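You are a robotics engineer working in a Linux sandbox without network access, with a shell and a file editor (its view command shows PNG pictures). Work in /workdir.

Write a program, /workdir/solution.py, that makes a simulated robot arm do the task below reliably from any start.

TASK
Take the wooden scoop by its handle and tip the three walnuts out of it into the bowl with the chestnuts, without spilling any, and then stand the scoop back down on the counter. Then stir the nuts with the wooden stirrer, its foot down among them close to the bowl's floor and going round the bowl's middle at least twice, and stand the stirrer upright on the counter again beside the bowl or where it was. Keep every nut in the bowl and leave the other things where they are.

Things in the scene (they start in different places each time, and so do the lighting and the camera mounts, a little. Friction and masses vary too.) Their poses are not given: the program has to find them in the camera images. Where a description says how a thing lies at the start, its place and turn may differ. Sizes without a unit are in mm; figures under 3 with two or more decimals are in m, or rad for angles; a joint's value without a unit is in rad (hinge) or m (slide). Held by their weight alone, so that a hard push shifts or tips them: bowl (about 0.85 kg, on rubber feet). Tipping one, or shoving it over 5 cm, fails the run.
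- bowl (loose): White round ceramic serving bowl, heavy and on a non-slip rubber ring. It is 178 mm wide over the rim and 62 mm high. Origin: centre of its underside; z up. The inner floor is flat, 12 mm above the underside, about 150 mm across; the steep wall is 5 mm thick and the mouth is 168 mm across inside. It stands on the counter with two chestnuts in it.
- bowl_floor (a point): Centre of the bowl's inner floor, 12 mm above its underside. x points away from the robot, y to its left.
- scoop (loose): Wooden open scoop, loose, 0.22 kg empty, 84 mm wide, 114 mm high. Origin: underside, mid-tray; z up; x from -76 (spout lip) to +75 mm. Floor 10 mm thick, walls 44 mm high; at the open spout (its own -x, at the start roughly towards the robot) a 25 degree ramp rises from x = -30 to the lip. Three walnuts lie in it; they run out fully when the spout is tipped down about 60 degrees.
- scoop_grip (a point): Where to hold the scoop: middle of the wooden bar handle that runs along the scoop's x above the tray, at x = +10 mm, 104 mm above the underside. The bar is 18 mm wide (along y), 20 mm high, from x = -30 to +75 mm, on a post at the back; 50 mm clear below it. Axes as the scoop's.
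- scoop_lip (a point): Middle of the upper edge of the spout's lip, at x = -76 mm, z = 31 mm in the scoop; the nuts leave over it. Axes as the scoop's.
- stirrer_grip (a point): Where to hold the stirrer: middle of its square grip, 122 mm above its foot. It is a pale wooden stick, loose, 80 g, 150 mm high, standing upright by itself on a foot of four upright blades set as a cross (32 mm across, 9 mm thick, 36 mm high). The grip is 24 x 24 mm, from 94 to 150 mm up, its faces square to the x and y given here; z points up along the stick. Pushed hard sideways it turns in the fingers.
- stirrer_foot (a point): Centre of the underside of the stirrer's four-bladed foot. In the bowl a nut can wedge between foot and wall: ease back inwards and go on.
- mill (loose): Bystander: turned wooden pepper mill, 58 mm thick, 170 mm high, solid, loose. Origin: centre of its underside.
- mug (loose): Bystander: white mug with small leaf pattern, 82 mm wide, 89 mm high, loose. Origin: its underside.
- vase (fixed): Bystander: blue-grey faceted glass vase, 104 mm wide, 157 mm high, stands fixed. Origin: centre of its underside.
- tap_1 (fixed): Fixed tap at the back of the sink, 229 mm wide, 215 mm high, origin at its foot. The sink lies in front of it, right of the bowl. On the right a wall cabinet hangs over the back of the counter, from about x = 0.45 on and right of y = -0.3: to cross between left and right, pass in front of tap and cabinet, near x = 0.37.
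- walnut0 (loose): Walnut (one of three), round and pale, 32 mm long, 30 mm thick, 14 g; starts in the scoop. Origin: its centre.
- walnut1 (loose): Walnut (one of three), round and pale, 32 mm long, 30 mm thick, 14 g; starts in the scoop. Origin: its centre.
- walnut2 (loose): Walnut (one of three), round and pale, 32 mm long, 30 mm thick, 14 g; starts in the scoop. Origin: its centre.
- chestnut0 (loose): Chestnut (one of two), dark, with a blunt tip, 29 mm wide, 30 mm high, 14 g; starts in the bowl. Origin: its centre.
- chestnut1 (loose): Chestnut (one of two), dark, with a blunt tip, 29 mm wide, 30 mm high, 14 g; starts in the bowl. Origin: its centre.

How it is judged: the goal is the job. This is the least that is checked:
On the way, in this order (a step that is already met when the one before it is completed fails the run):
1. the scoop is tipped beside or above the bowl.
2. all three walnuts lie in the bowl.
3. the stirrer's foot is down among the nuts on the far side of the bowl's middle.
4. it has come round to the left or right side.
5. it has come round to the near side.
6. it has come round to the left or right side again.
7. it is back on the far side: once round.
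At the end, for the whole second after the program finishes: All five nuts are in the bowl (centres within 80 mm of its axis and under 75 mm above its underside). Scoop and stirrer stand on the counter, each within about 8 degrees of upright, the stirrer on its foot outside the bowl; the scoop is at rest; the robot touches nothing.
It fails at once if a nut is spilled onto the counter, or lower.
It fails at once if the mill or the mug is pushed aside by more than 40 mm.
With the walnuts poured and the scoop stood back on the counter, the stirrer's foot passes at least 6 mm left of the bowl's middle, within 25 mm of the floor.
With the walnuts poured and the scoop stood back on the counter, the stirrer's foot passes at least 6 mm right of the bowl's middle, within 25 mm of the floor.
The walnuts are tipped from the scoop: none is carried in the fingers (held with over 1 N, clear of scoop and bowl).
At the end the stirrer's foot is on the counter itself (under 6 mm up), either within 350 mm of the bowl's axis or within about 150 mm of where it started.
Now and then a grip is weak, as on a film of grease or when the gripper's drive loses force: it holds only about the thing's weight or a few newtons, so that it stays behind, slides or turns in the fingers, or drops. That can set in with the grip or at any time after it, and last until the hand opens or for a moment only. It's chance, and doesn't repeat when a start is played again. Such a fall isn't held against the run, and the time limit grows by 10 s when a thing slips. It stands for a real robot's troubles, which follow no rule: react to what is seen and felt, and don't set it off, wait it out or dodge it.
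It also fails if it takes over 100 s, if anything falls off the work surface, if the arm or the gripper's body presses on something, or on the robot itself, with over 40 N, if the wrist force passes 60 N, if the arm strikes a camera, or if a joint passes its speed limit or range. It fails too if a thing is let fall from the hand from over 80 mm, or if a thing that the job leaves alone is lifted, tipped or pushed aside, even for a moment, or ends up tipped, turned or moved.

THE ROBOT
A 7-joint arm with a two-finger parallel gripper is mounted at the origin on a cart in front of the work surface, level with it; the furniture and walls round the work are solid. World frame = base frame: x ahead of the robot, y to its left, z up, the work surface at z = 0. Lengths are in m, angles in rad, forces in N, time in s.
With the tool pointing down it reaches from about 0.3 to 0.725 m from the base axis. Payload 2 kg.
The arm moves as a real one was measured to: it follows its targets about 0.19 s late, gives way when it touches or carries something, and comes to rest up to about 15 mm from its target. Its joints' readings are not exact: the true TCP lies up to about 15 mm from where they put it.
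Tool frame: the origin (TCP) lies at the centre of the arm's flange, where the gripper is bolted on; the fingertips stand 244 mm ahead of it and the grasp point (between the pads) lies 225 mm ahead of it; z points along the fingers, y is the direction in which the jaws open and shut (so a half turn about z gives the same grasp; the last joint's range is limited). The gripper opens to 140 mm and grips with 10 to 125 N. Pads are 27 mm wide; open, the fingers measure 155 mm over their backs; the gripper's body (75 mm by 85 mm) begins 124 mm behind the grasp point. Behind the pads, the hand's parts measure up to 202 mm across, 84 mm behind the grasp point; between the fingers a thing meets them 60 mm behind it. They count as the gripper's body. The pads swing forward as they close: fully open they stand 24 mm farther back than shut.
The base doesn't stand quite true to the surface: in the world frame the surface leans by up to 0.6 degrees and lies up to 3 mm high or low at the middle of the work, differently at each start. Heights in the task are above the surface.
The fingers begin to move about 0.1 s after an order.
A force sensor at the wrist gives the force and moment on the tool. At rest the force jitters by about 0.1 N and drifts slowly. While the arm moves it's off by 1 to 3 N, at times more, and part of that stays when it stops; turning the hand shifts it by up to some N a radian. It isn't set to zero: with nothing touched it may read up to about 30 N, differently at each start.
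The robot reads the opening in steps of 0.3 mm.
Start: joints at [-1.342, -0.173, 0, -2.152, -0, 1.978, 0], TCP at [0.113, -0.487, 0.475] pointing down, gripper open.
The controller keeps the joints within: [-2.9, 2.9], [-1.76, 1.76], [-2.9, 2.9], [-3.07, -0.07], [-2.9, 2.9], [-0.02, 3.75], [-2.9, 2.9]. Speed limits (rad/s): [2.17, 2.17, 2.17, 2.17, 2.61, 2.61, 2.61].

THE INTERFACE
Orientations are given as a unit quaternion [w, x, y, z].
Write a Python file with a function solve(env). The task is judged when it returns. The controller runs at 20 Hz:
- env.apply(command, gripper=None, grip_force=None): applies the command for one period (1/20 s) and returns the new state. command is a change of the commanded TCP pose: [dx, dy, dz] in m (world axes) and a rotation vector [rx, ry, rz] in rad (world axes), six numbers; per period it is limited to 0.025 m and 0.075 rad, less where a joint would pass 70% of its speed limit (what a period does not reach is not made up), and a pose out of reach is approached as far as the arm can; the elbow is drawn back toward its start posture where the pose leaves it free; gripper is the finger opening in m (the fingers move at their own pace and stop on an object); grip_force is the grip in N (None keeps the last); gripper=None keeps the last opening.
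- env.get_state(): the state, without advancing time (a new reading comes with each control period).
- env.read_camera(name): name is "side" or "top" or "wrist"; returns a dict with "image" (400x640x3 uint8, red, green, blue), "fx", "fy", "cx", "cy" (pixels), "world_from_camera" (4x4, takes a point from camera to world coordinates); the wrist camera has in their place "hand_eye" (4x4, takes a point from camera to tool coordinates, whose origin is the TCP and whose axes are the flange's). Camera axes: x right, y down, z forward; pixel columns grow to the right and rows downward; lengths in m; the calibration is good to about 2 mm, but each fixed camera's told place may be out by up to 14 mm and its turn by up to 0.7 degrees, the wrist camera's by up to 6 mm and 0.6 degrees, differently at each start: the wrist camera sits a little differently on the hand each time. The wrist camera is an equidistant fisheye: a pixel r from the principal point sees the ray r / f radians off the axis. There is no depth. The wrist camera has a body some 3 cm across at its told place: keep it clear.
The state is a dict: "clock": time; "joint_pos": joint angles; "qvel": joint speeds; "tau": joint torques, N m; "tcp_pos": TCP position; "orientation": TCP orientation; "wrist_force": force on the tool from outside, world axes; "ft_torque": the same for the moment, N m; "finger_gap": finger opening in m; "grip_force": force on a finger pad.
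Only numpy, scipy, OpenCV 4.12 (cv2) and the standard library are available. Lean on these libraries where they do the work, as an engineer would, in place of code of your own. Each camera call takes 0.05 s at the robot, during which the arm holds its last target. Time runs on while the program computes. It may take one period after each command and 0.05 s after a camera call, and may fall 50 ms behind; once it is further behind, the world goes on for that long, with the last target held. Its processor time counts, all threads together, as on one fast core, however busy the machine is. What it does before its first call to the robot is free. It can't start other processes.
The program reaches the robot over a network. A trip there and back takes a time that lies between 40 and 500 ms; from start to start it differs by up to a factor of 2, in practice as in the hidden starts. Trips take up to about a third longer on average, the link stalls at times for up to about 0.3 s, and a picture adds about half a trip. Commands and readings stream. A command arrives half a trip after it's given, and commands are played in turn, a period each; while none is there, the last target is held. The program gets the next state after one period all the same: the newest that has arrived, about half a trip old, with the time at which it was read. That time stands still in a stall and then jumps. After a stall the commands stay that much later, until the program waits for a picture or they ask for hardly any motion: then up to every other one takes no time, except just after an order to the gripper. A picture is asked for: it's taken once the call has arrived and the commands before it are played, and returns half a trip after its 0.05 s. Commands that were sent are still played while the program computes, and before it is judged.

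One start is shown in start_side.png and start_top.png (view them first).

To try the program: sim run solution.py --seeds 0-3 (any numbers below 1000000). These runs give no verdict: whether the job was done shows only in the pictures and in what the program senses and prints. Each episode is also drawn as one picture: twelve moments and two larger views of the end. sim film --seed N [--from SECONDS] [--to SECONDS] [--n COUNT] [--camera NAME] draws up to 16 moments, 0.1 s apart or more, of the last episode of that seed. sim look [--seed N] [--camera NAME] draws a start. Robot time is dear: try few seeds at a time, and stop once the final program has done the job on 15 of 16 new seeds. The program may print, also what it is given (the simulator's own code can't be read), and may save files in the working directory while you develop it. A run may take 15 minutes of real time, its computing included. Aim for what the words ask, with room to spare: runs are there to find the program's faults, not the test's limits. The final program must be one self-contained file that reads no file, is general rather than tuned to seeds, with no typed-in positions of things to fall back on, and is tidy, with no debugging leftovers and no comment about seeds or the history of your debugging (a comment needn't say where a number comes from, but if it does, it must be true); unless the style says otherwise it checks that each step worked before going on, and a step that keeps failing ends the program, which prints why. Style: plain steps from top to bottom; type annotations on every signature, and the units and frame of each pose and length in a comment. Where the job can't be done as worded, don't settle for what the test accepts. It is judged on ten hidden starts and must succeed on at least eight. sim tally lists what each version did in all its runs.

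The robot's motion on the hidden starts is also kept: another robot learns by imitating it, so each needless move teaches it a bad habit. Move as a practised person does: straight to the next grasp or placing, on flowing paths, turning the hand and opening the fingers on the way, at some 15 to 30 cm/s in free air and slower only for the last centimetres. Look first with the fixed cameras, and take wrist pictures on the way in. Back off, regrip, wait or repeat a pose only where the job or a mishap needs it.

View /workdir/start_side.png

View /workdir/start_top.png

```bash
cd /workdir; ls -la; sim --help; sim run --help; sim look --help; sim film --help; nproc; python3 -V
```

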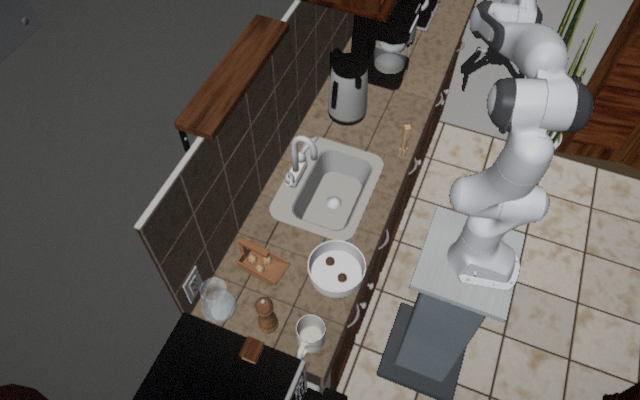

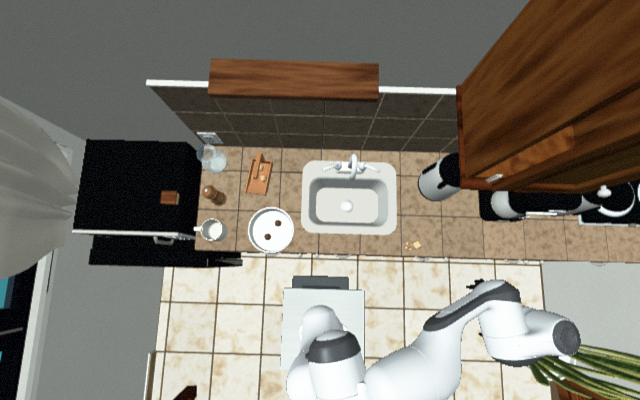

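```text
total 836
drwxr-xr-x  3 agent agent   4096 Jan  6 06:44 .
drwxr-xr-x 23 root  root    4096 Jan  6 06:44 ..
drwxr-xr-x  2 agent agent   4096 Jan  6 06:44 pics
-rw-r--r--  1 agent agent 415281 Jan  1  1970 start_side.png
-rw-r--r--  1 agent agent 425974 Jan  1  1970 start_top.png
usage: sim [-h] {run,look,film,tally} ...

positional arguments:
  {run,look,film,tally}

options:
  -h, --help            show this help message and exit
usage: sim run [-h] [--seeds SEEDS] [--film] program

positional arguments:
  program

options:
  -h, --help     show this help message and exit
  --seeds SEEDS
  --film
usage: sim look [-h] [--seed SEED] [--camera CAMERA]

options:
  -h, --help       show this help message and exit
  --seed SEED
  --camera CAMERA
usage: sim film [-h] [--seed SEED] [--from START] [--to STOP] [--n N]
                [--camera CAMERA]

options:
  -h, --help       show this help message and exit
  --seed SEED
  --from START
  --to STOP
  --n N
  --camera CAMERA
4
Python 3.13.15
```

```bash
cd /workdir; mkdir -p data; cat > grab.py <<'E'
import numpy as np, cv2, pickle, time, os
def solve(env):
    d={}
    s=env.get_state(); print(s)
    for n in ["top","side","wrist"]:
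        d[n]=env.read_camera(n)
        print(n,{k:v for k,v in d[n].items() if k!="image"}, env.get_state()["clock"])
    d["state"]=env.get_state()
    for i in range(3):
        for n in ["top","side"]:
            d[n+str(i)]=env.read_camera(n)
    i=0
    while os.path.exists(f"data/g{i}.pkl"): i+=1
    pickle.dump(d,open(f"data/g{i}.pkl","wb"))
    print("saved",i,os.getcwd())
E
time sim run grab.py --seeds 0-1; ls -R . ; sim look --seed 2 --camera top; sim look --seed 2 --camera wrist
```

```text
seed 0: ran (2.9 s)
  peaks (forces smoothed over 0.04 s; joint_speed as a share of its limit): {'wrist_N': 0.09, 'joint_speed': 0.0}
  printed:
    {'clock': 0.0, 'joint_pos': array([-1.34200324e+00, -1.74265351e-01,  2.80974911e-04, -2.15098379e+00,
           -9.18736420e-08,  1.97857284e+00,  6.11141197e-06]), 'qvel': array([-0.00228587, -0.00114658, -0.00226581,  0.00012084,  0.00119404,
            0.00365463,  0.00013513]), 'tau': array([ -0.08488238, -25.03470187,  -0.25975236,  23.6992949 ,
             0.65242941,   2.48823281,  -0.03386143]), 'tcp_pos': array([ 0.11354973, -0.48696785,  0.47588288]), 'orientation': array([ 5.95512163e-04,  7.83283090e-01, -6.21664492e-01,  7.11090475e-04]), 'wrist_force': array([  7.28175408,  13.97139114, -23.40053946]), 'ft_torque': array([ 0.46935476, -0.01389554,  0.13597683]), 'grip_force': 0.0, 'finger_gap': 0.139988}
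    top {'fx': 347.6769941932216, 'fy': 347.6769941932216, 'cx': 316.4845334785707, 'cy': 197.98780890824548, 'world_from_camera': array([[-0.00307474, -0.98722689,  0.15929096,  0.29170645],
           [-0.99998731,  0.00367116,  0.00345006,  0.04105721],
           [-0.00399078, -0.15927833, -0.98722565,  1.40062272],
           [ 0.        ,  0.        ,  0.        ,  1.        ]])} 0.1333
    side {'fx': 536.4566817349167, 'fy': 536.4566817349167, 'cx': 322.1608066238022, 'cy': 201.10551929606845, 'world_from_camera': array([[-0.93325063, -0.29350829,  0.20711384,  0.12070668],
           [-0.35919099,  0.77048474, -0.52662615,  0.91139987],
           [-0.00500891, -0.56586761, -0.8244809 ,  1.48259256],
           [ 0.        ,  0.        ,  0.        ,  1.        ]])} 0.2667
    wrist {'fx': 313.95578919568163, 'fy': 313.95578919568163, 'cx': 319.6380442173863, 'cy': 202.30909465755084, 'hand_eye': array([[-1.82835603e-04,  9.68760314e-01,  2.47998830e-01,
            -8.29910886e-02],
           [-9.99999734e-01, -1.84423774e-06, -7.30039450e-04,
            -4.68243029e-03],
           [-7.06775879e-04, -2.47998897e-01,  9.68760057e-01,
             2.05848102e-02],
           [ 0.00000000e+00,  0.00000000e+00,  0.00000000e+00,
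             1.00000000e+00]])} 0.4917
    saved 1 /workdir
seed 1: ran (2.78 s)
  peaks (forces smoothed over 0.04 s; joint_speed as a share of its limit): {'wrist_N': 0.08, 'joint_speed': 0.0}
  printed:
    {'clock': 0.0, 'joint_pos': array([-1.34199934e+00, -1.74265885e-01,  2.34628944e-04, -2.15098795e+00,
            9.17543481e-07,  1.97857962e+00, -1.65705245e-06]), 'qvel': array([-0.00191222,  0.00032912,  0.00285992,  0.00329022,  0.00154217,
            0.00212262,  0.00094045]), 'tau': array([  0.16596334, -25.12909937,   0.04338035,  23.70581583,
             0.68287999,   2.4871725 ,  -0.03567811]), 'tcp_pos': array([ 0.11352832, -0.48697273,  0.47588178]), 'orientation': array([ 5.93003870e-04,  7.83272402e-01, -6.21677956e-01,  7.15101641e-04]), 'wrist_force': array([  2.07390215, -13.33654651,  -6.03460995]), 'ft_torque': array([ 0.03106915, -0.02385571,  0.04793061]), 'grip_force': 0.0, 'finger_gap': 0.139988}
    top {'fx': 347.6769941932216, 'fy': 347.6769941932216, 'cx': 316.4845334785707, 'cy': 197.98780890824548, 'world_from_camera': array([[-1.88612686e-02, -9.91638142e-01,  1.27663807e-01,
             2.92835435e-01],
           [-9.99821997e-01,  1.87677706e-02, -1.93534895e-03,
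             4.19418057e-02],
           [-4.76799195e-04, -1.27677585e-01, -9.91815611e-01,
             1.38852287e+00],
           [ 0.00000000e+00,  0.00000000e+00,  0.00000000e+00,
             1.00000000e+00]])} 0.125
    side {'fx': 536.4566817349167, 'fy': 536.4566817349167, 'cx': 322.1608066238022, 'cy': 201.10551929606845, 'world_from_camera': array([[-0.94068245, -0.28351053,  0.18638215,  0.15068331],
           [-0.33920654,  0.77379205, -0.53496241,  0.92462046],
           [ 0.00744645, -0.5664518 , -0.82406123,  1.50130859],
           [ 0.        ,  0.        ,  0.        ,  1.        ]])} 0.3
    wrist {'fx': 313.95578919568163, 'fy': 313.95578919568163, 'cx': 319.6380442173863, 'cy': 202.30909465755084, 'hand_eye': array([[-1.82835603e-04,  9.68760314e-01,  2.47998830e-01,
            -8.29914299e-02],
           [-9.99999734e-01, -1.84423774e-06, -7.30039450e-04,
            -4.67909942e-03],
           [-7.06775879e-04, -2.47998897e-01,  9.68760057e-01,
             2.05892549e-02],
           [ 0.00000000e+00,  0.00000000e+00,  0.00000000e+00,
             1.00000000e+00]])} 0.4583
    saved 0 /workdir
2 run
.:
data
grab.py
pics
start_side.png
start_top.png

./data:
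g0.pkl
g1.pkl

./pics:
picture: /workdir/pics/look_1.png
picture: /workdir/pics/look_2.png

real	0m11.657s
user	0m0.035s
sys	0m0.015s
```

```bash
cd /workdir; sim tally; python3 -c "
import pickle,cv2,numpy as np
rows=[]
for i in (1,0):
    d=pickle.load(open(f'data/g{i}.pkl','rb'))
    t=cv2.resize(d['top']['image'][120:280,170:450],None,fx=3.5,fy=3.5,interpolation=cv2.INTER_CUBIC)
    s=cv2.resize(d['side']['image'][90:370,170:450],None,fx=2,fy=2,interpolation=cv2.INTER_CUBIC)
    rows.append(np.hstack([t,s]))
cv2.imwrite('v.png',np.vstack(rows)[...,::-1])
print(cv2.imread('pics/look_1.png').shape)
"
```

View /workdir/v.png

View /workdir/pics/look_2.png

```text
version 1, grab.py: 2 runs, on seeds 0-1; peak wrist force 0 N, highest fall 0 mm, largest shift of a thing to be left alone 0 mm
The program as it stands hasn't run.
(400, 640, 3)
```

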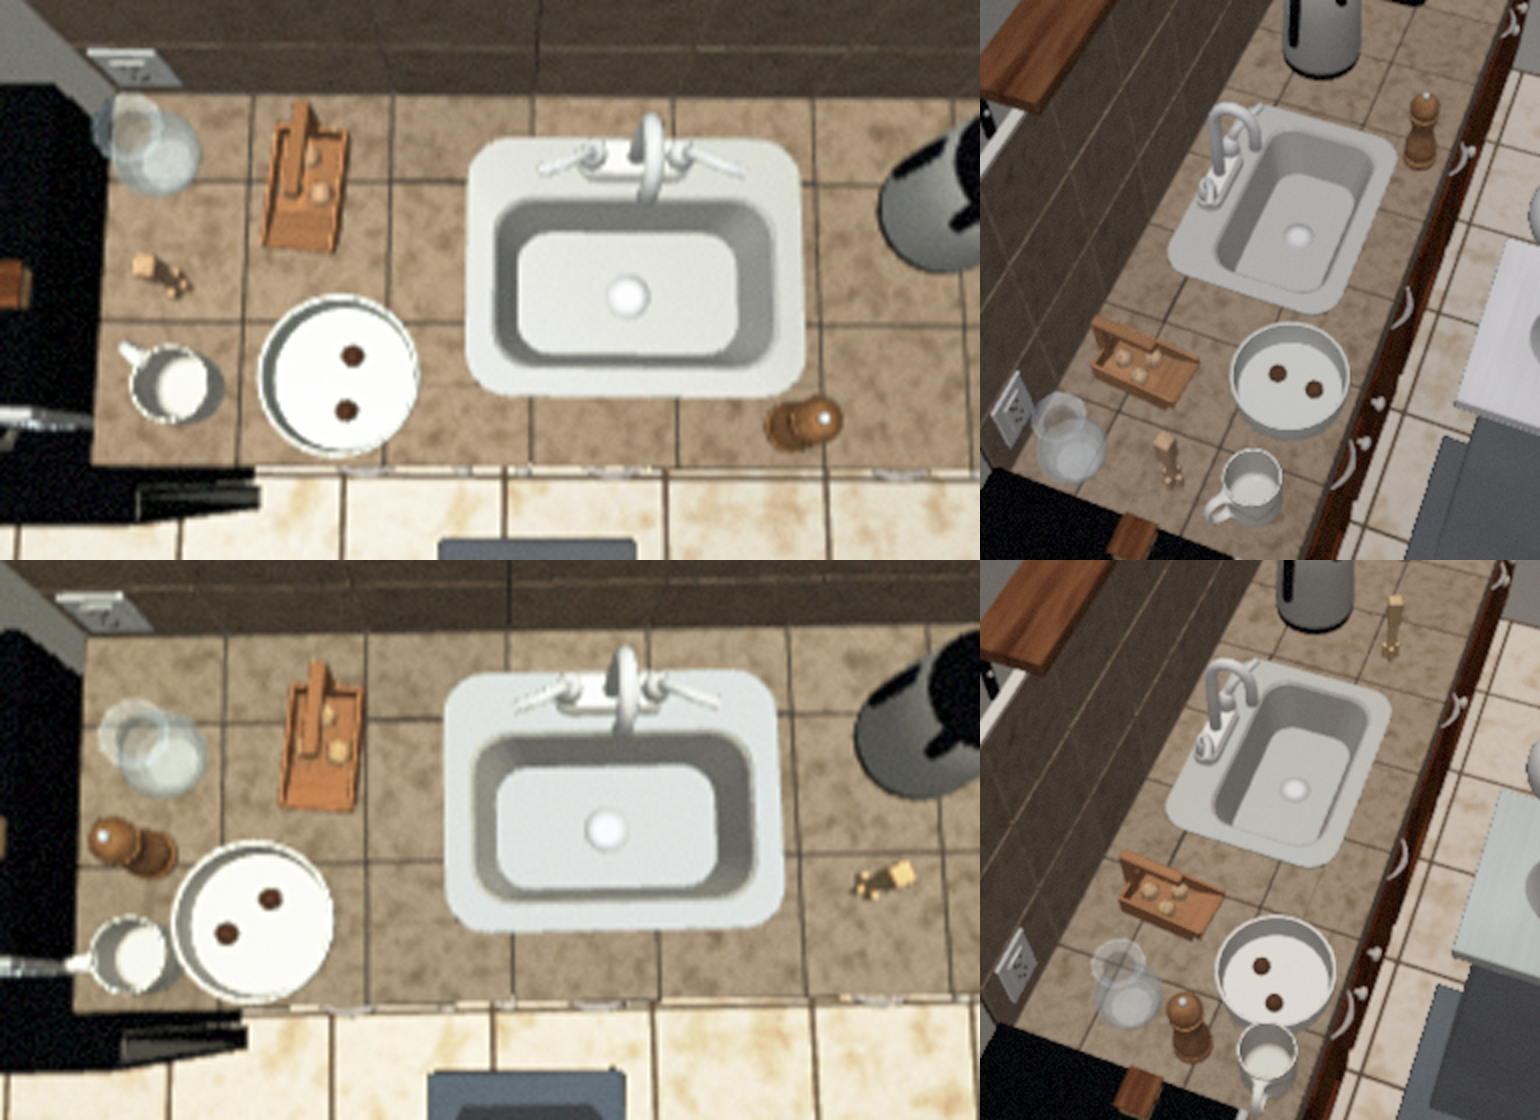

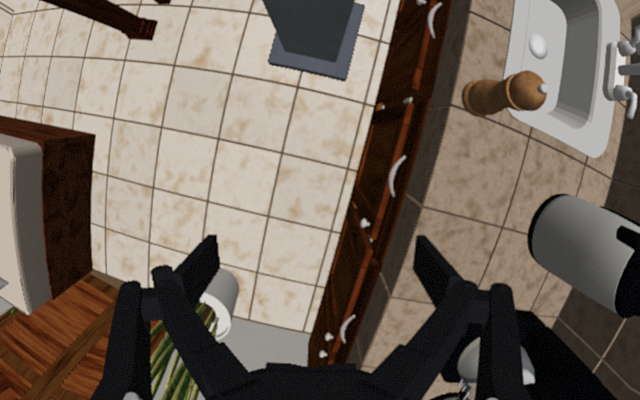

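```bash
cd /workdir; mkdir -p looks; time (for s in $(seq 2 25); do for c in top side; do p=$(sim look --seed $s --camera $c | awk '{print $2}'); cp $p looks/${c}_$s.png; done; done); python3 -c "
import cv2,numpy as np
ims=[cv2.resize(cv2.imread(f'looks/top_{s}.png')[130:275,175:465],None,fx=1.6,fy=1.6,interpolation=cv2.INTER_CUBIC) for s in range(2,26)]
cv2.imwrite('v.png',np.vstack([np.hstack(ims[i:i+4]) for i in range(0,24,4)]))
ims=[cv2.imread(f'looks/side_{s}.png')[80:390,160:460] for s in range(2,26)]
cv2.imwrite('v2.png',np.vstack([np.hstack(ims[i:i+6]) for i in range(0,24,6)]))
"; sim tally
```

View /workdir/v.png

View /workdir/v2.png

```text
version 1, grab.py: 2 runs, on seeds 0-1; peak wrist force 0 N, highest fall 0 mm, largest shift of a thing to be left alone 0 mm
The program as it stands hasn't run.

real	2m24.452s
user	0m2.238s
sys	0m0.736s
```

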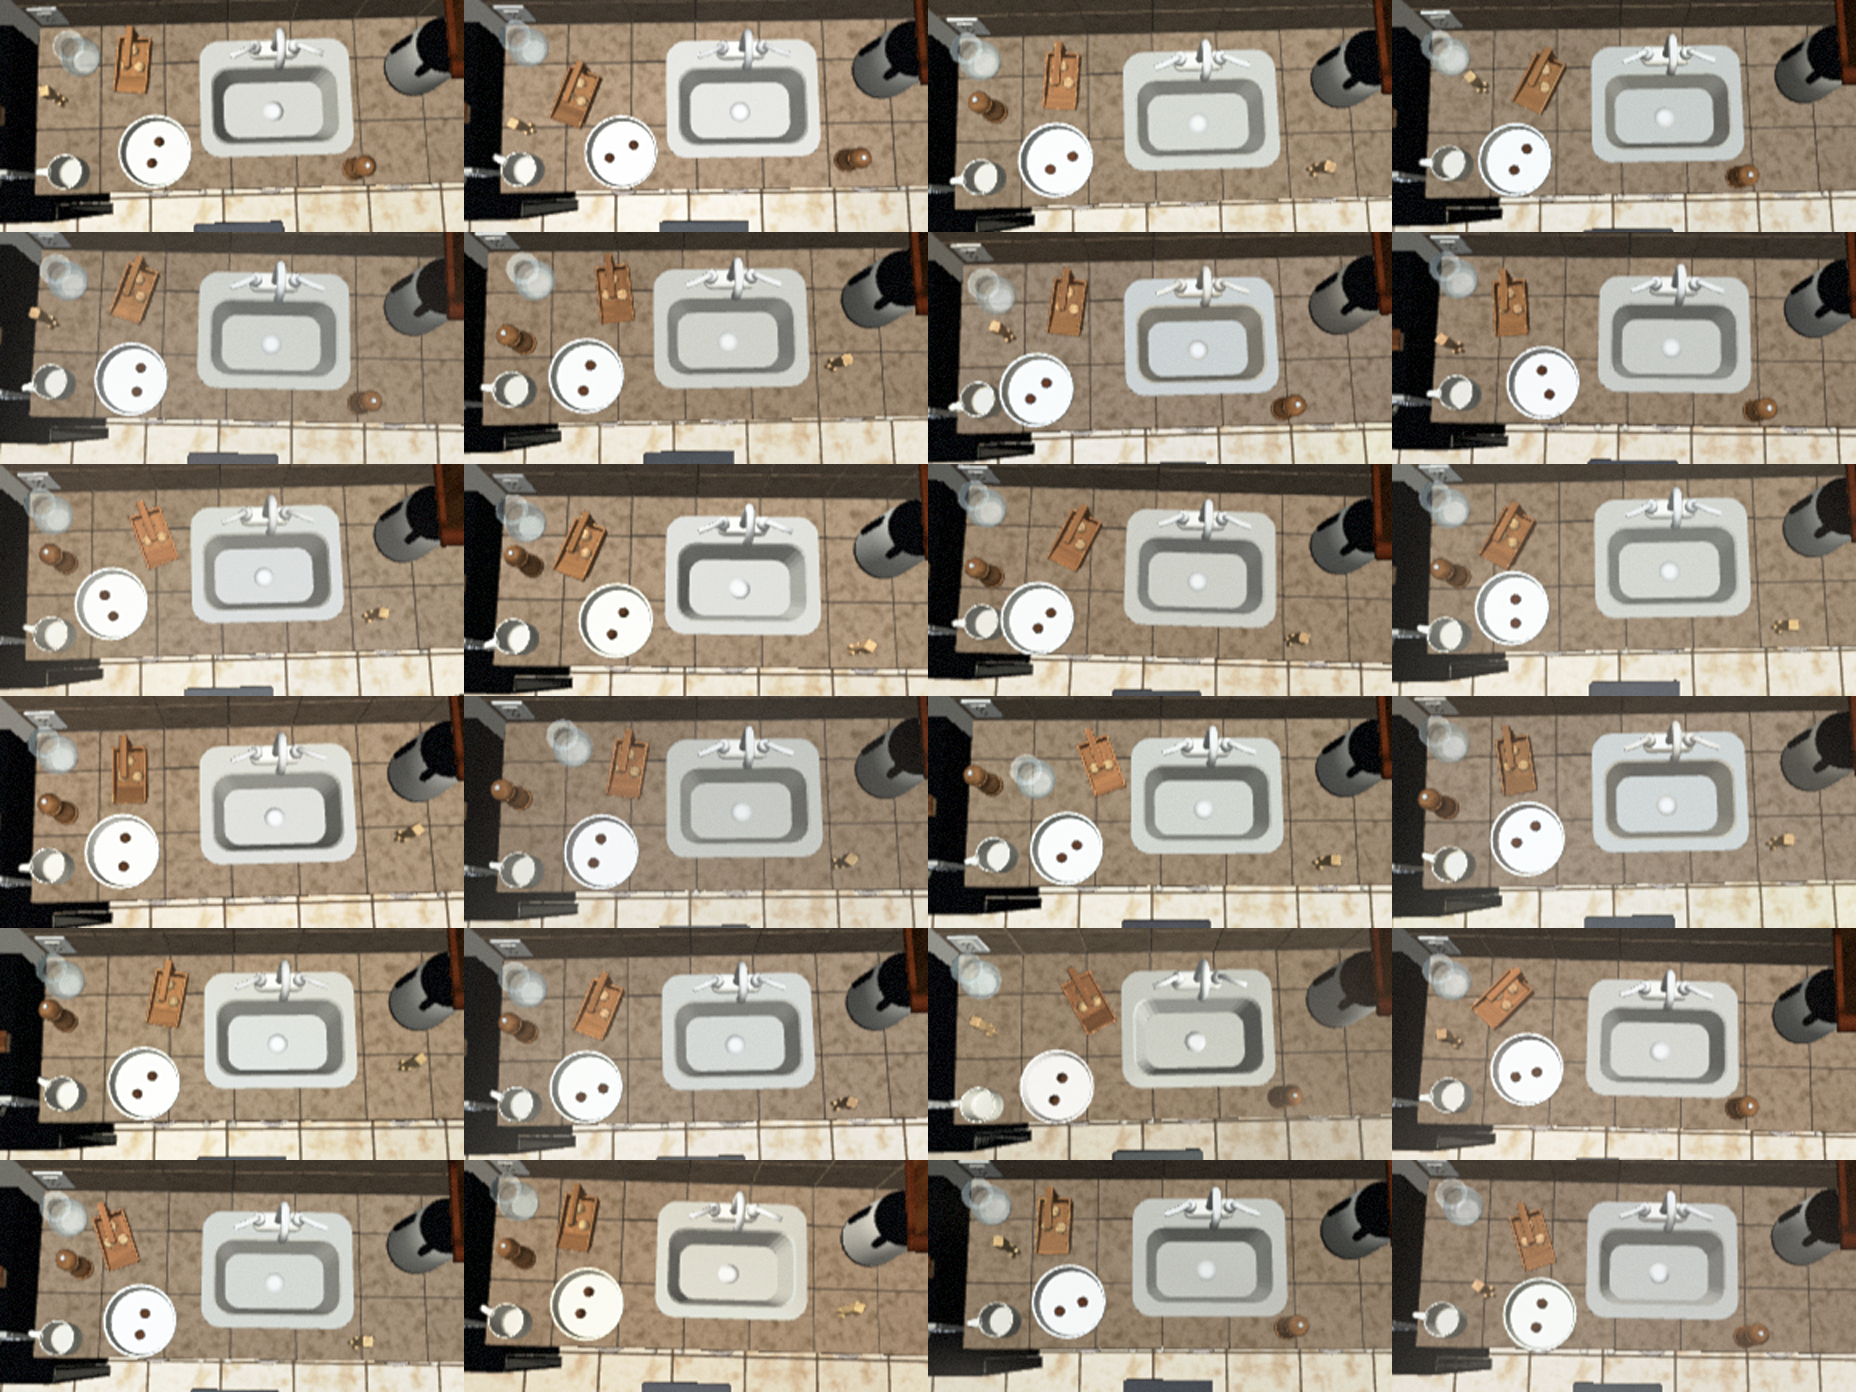

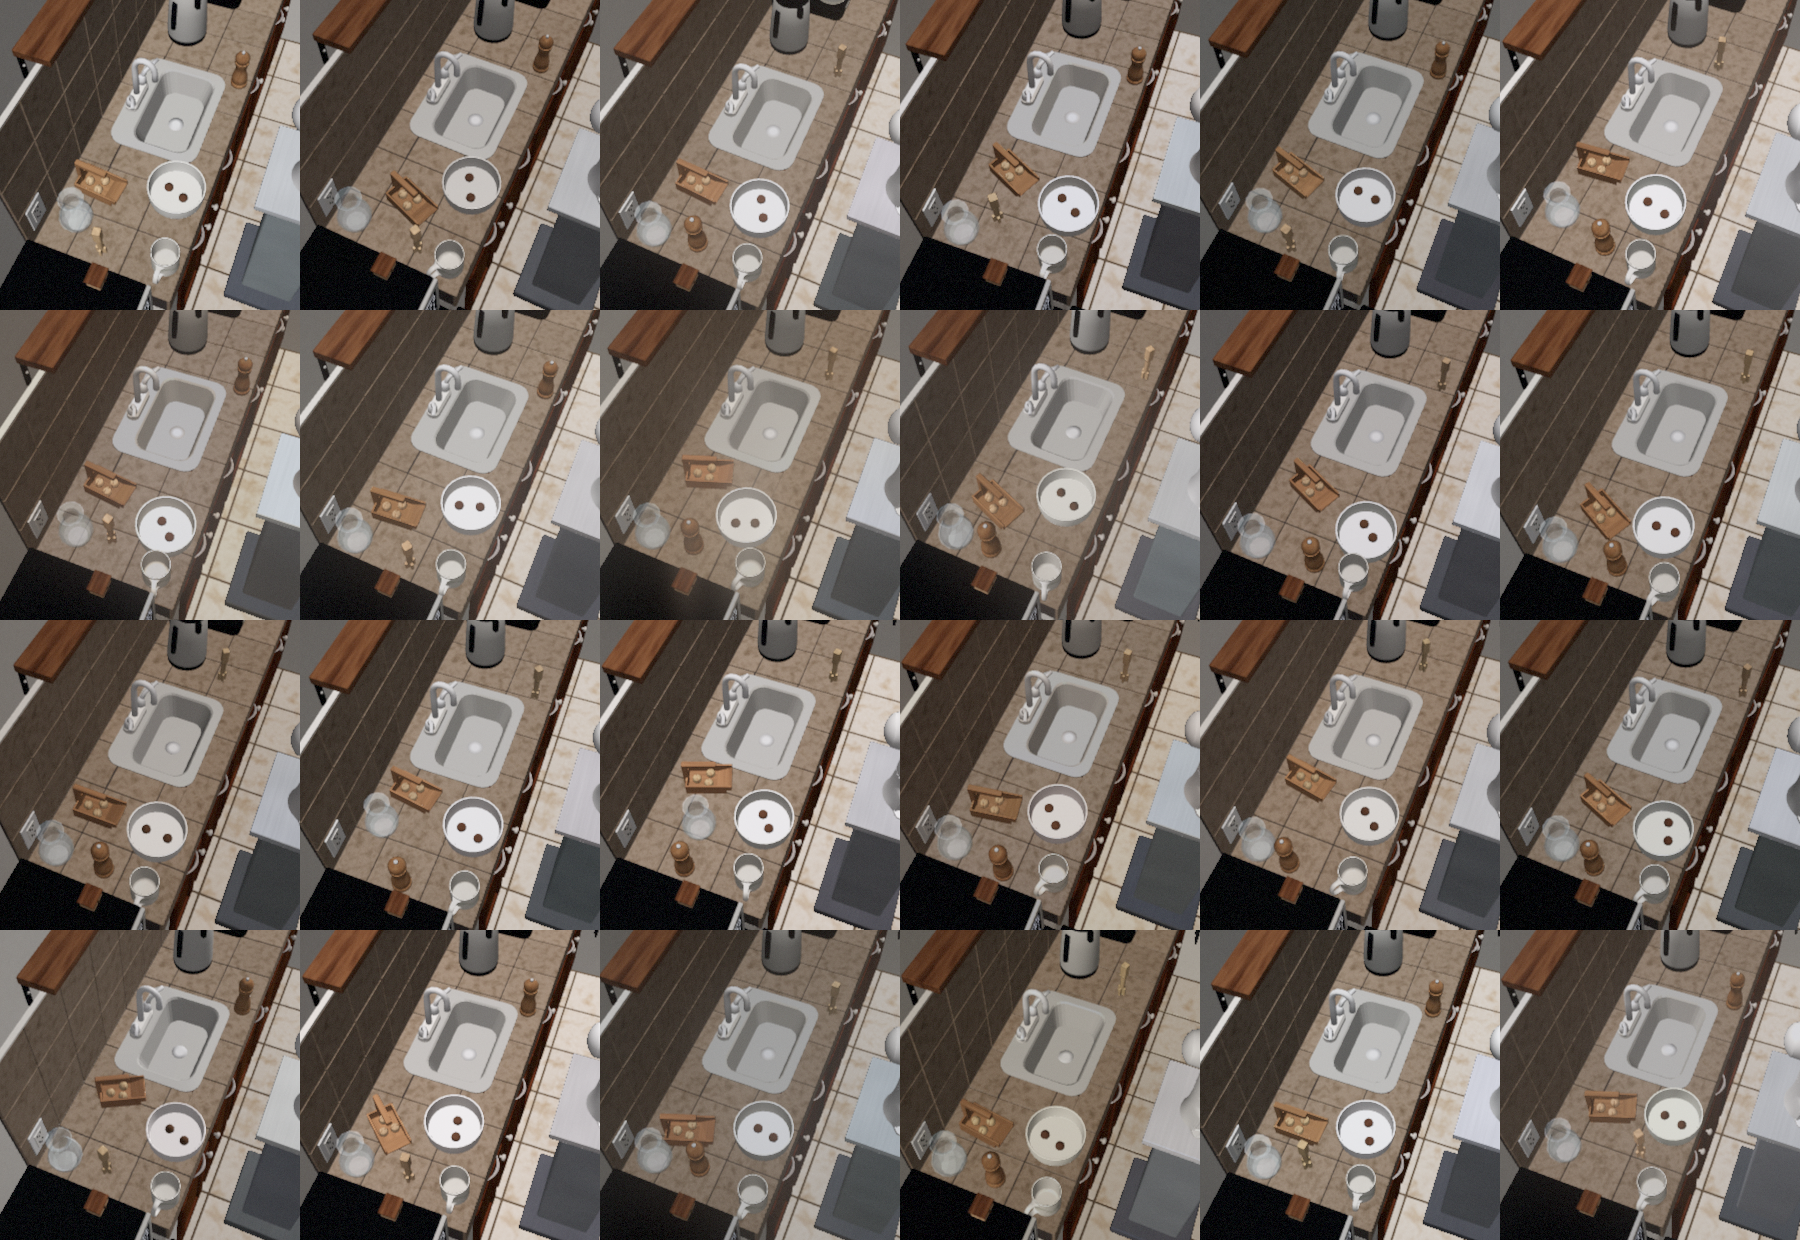

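```bash
cd /workdir; cat > rect.py <<'E'
import pickle,cv2,numpy as np
def rect(c,z,x0=0.2,x1=0.9,y0=-0.7,y1=0.8,res=0.001):
    xs=np.arange(x1,x0,-res); ys=np.arange(y1,y0,-res)
    X,Y=np.meshgrid(xs,ys,indexing='ij')
    P=np.stack([X,Y,np.full_like(X,z)],-1)
    T=c['world_from_camera']; p=(P-T[:3,3])@T[:3,:3]
    im=cv2.remap(c['image'],(c['fx']*p[...,0]/p[...,2]+c['cx']).astype('f4'),(c['fy']*p[...,1]/p[...,2]+c['cy']).astype('f4'),cv2.INTER_CUBIC)
    for x in np.arange(x0,x1,0.1):
        r=int((x1-x)/res); cv2.line(im,(0,r),(9999,r),(0,255,0),1); cv2.putText(im,f'{x:.1f}',(0,r),0,0.5,(255,255,0))
    for y in np.arange(y0,y1,0.1):
        r=int((y1-y)/res); cv2.line(im,(r,0),(r,9999),(0,255,0),1); cv2.putText(im,f'{y:.1f}',(r,12),0,0.5,(255,255,0))
    return im
d=pickle.load(open('data/g1.pkl','rb'))
cv2.imwrite('v.png',np.vstack([rect(d['top'],0),rect(d['side'],0)])[...,::-1])
E
python3 rect.py
```

View /workdir/v.png

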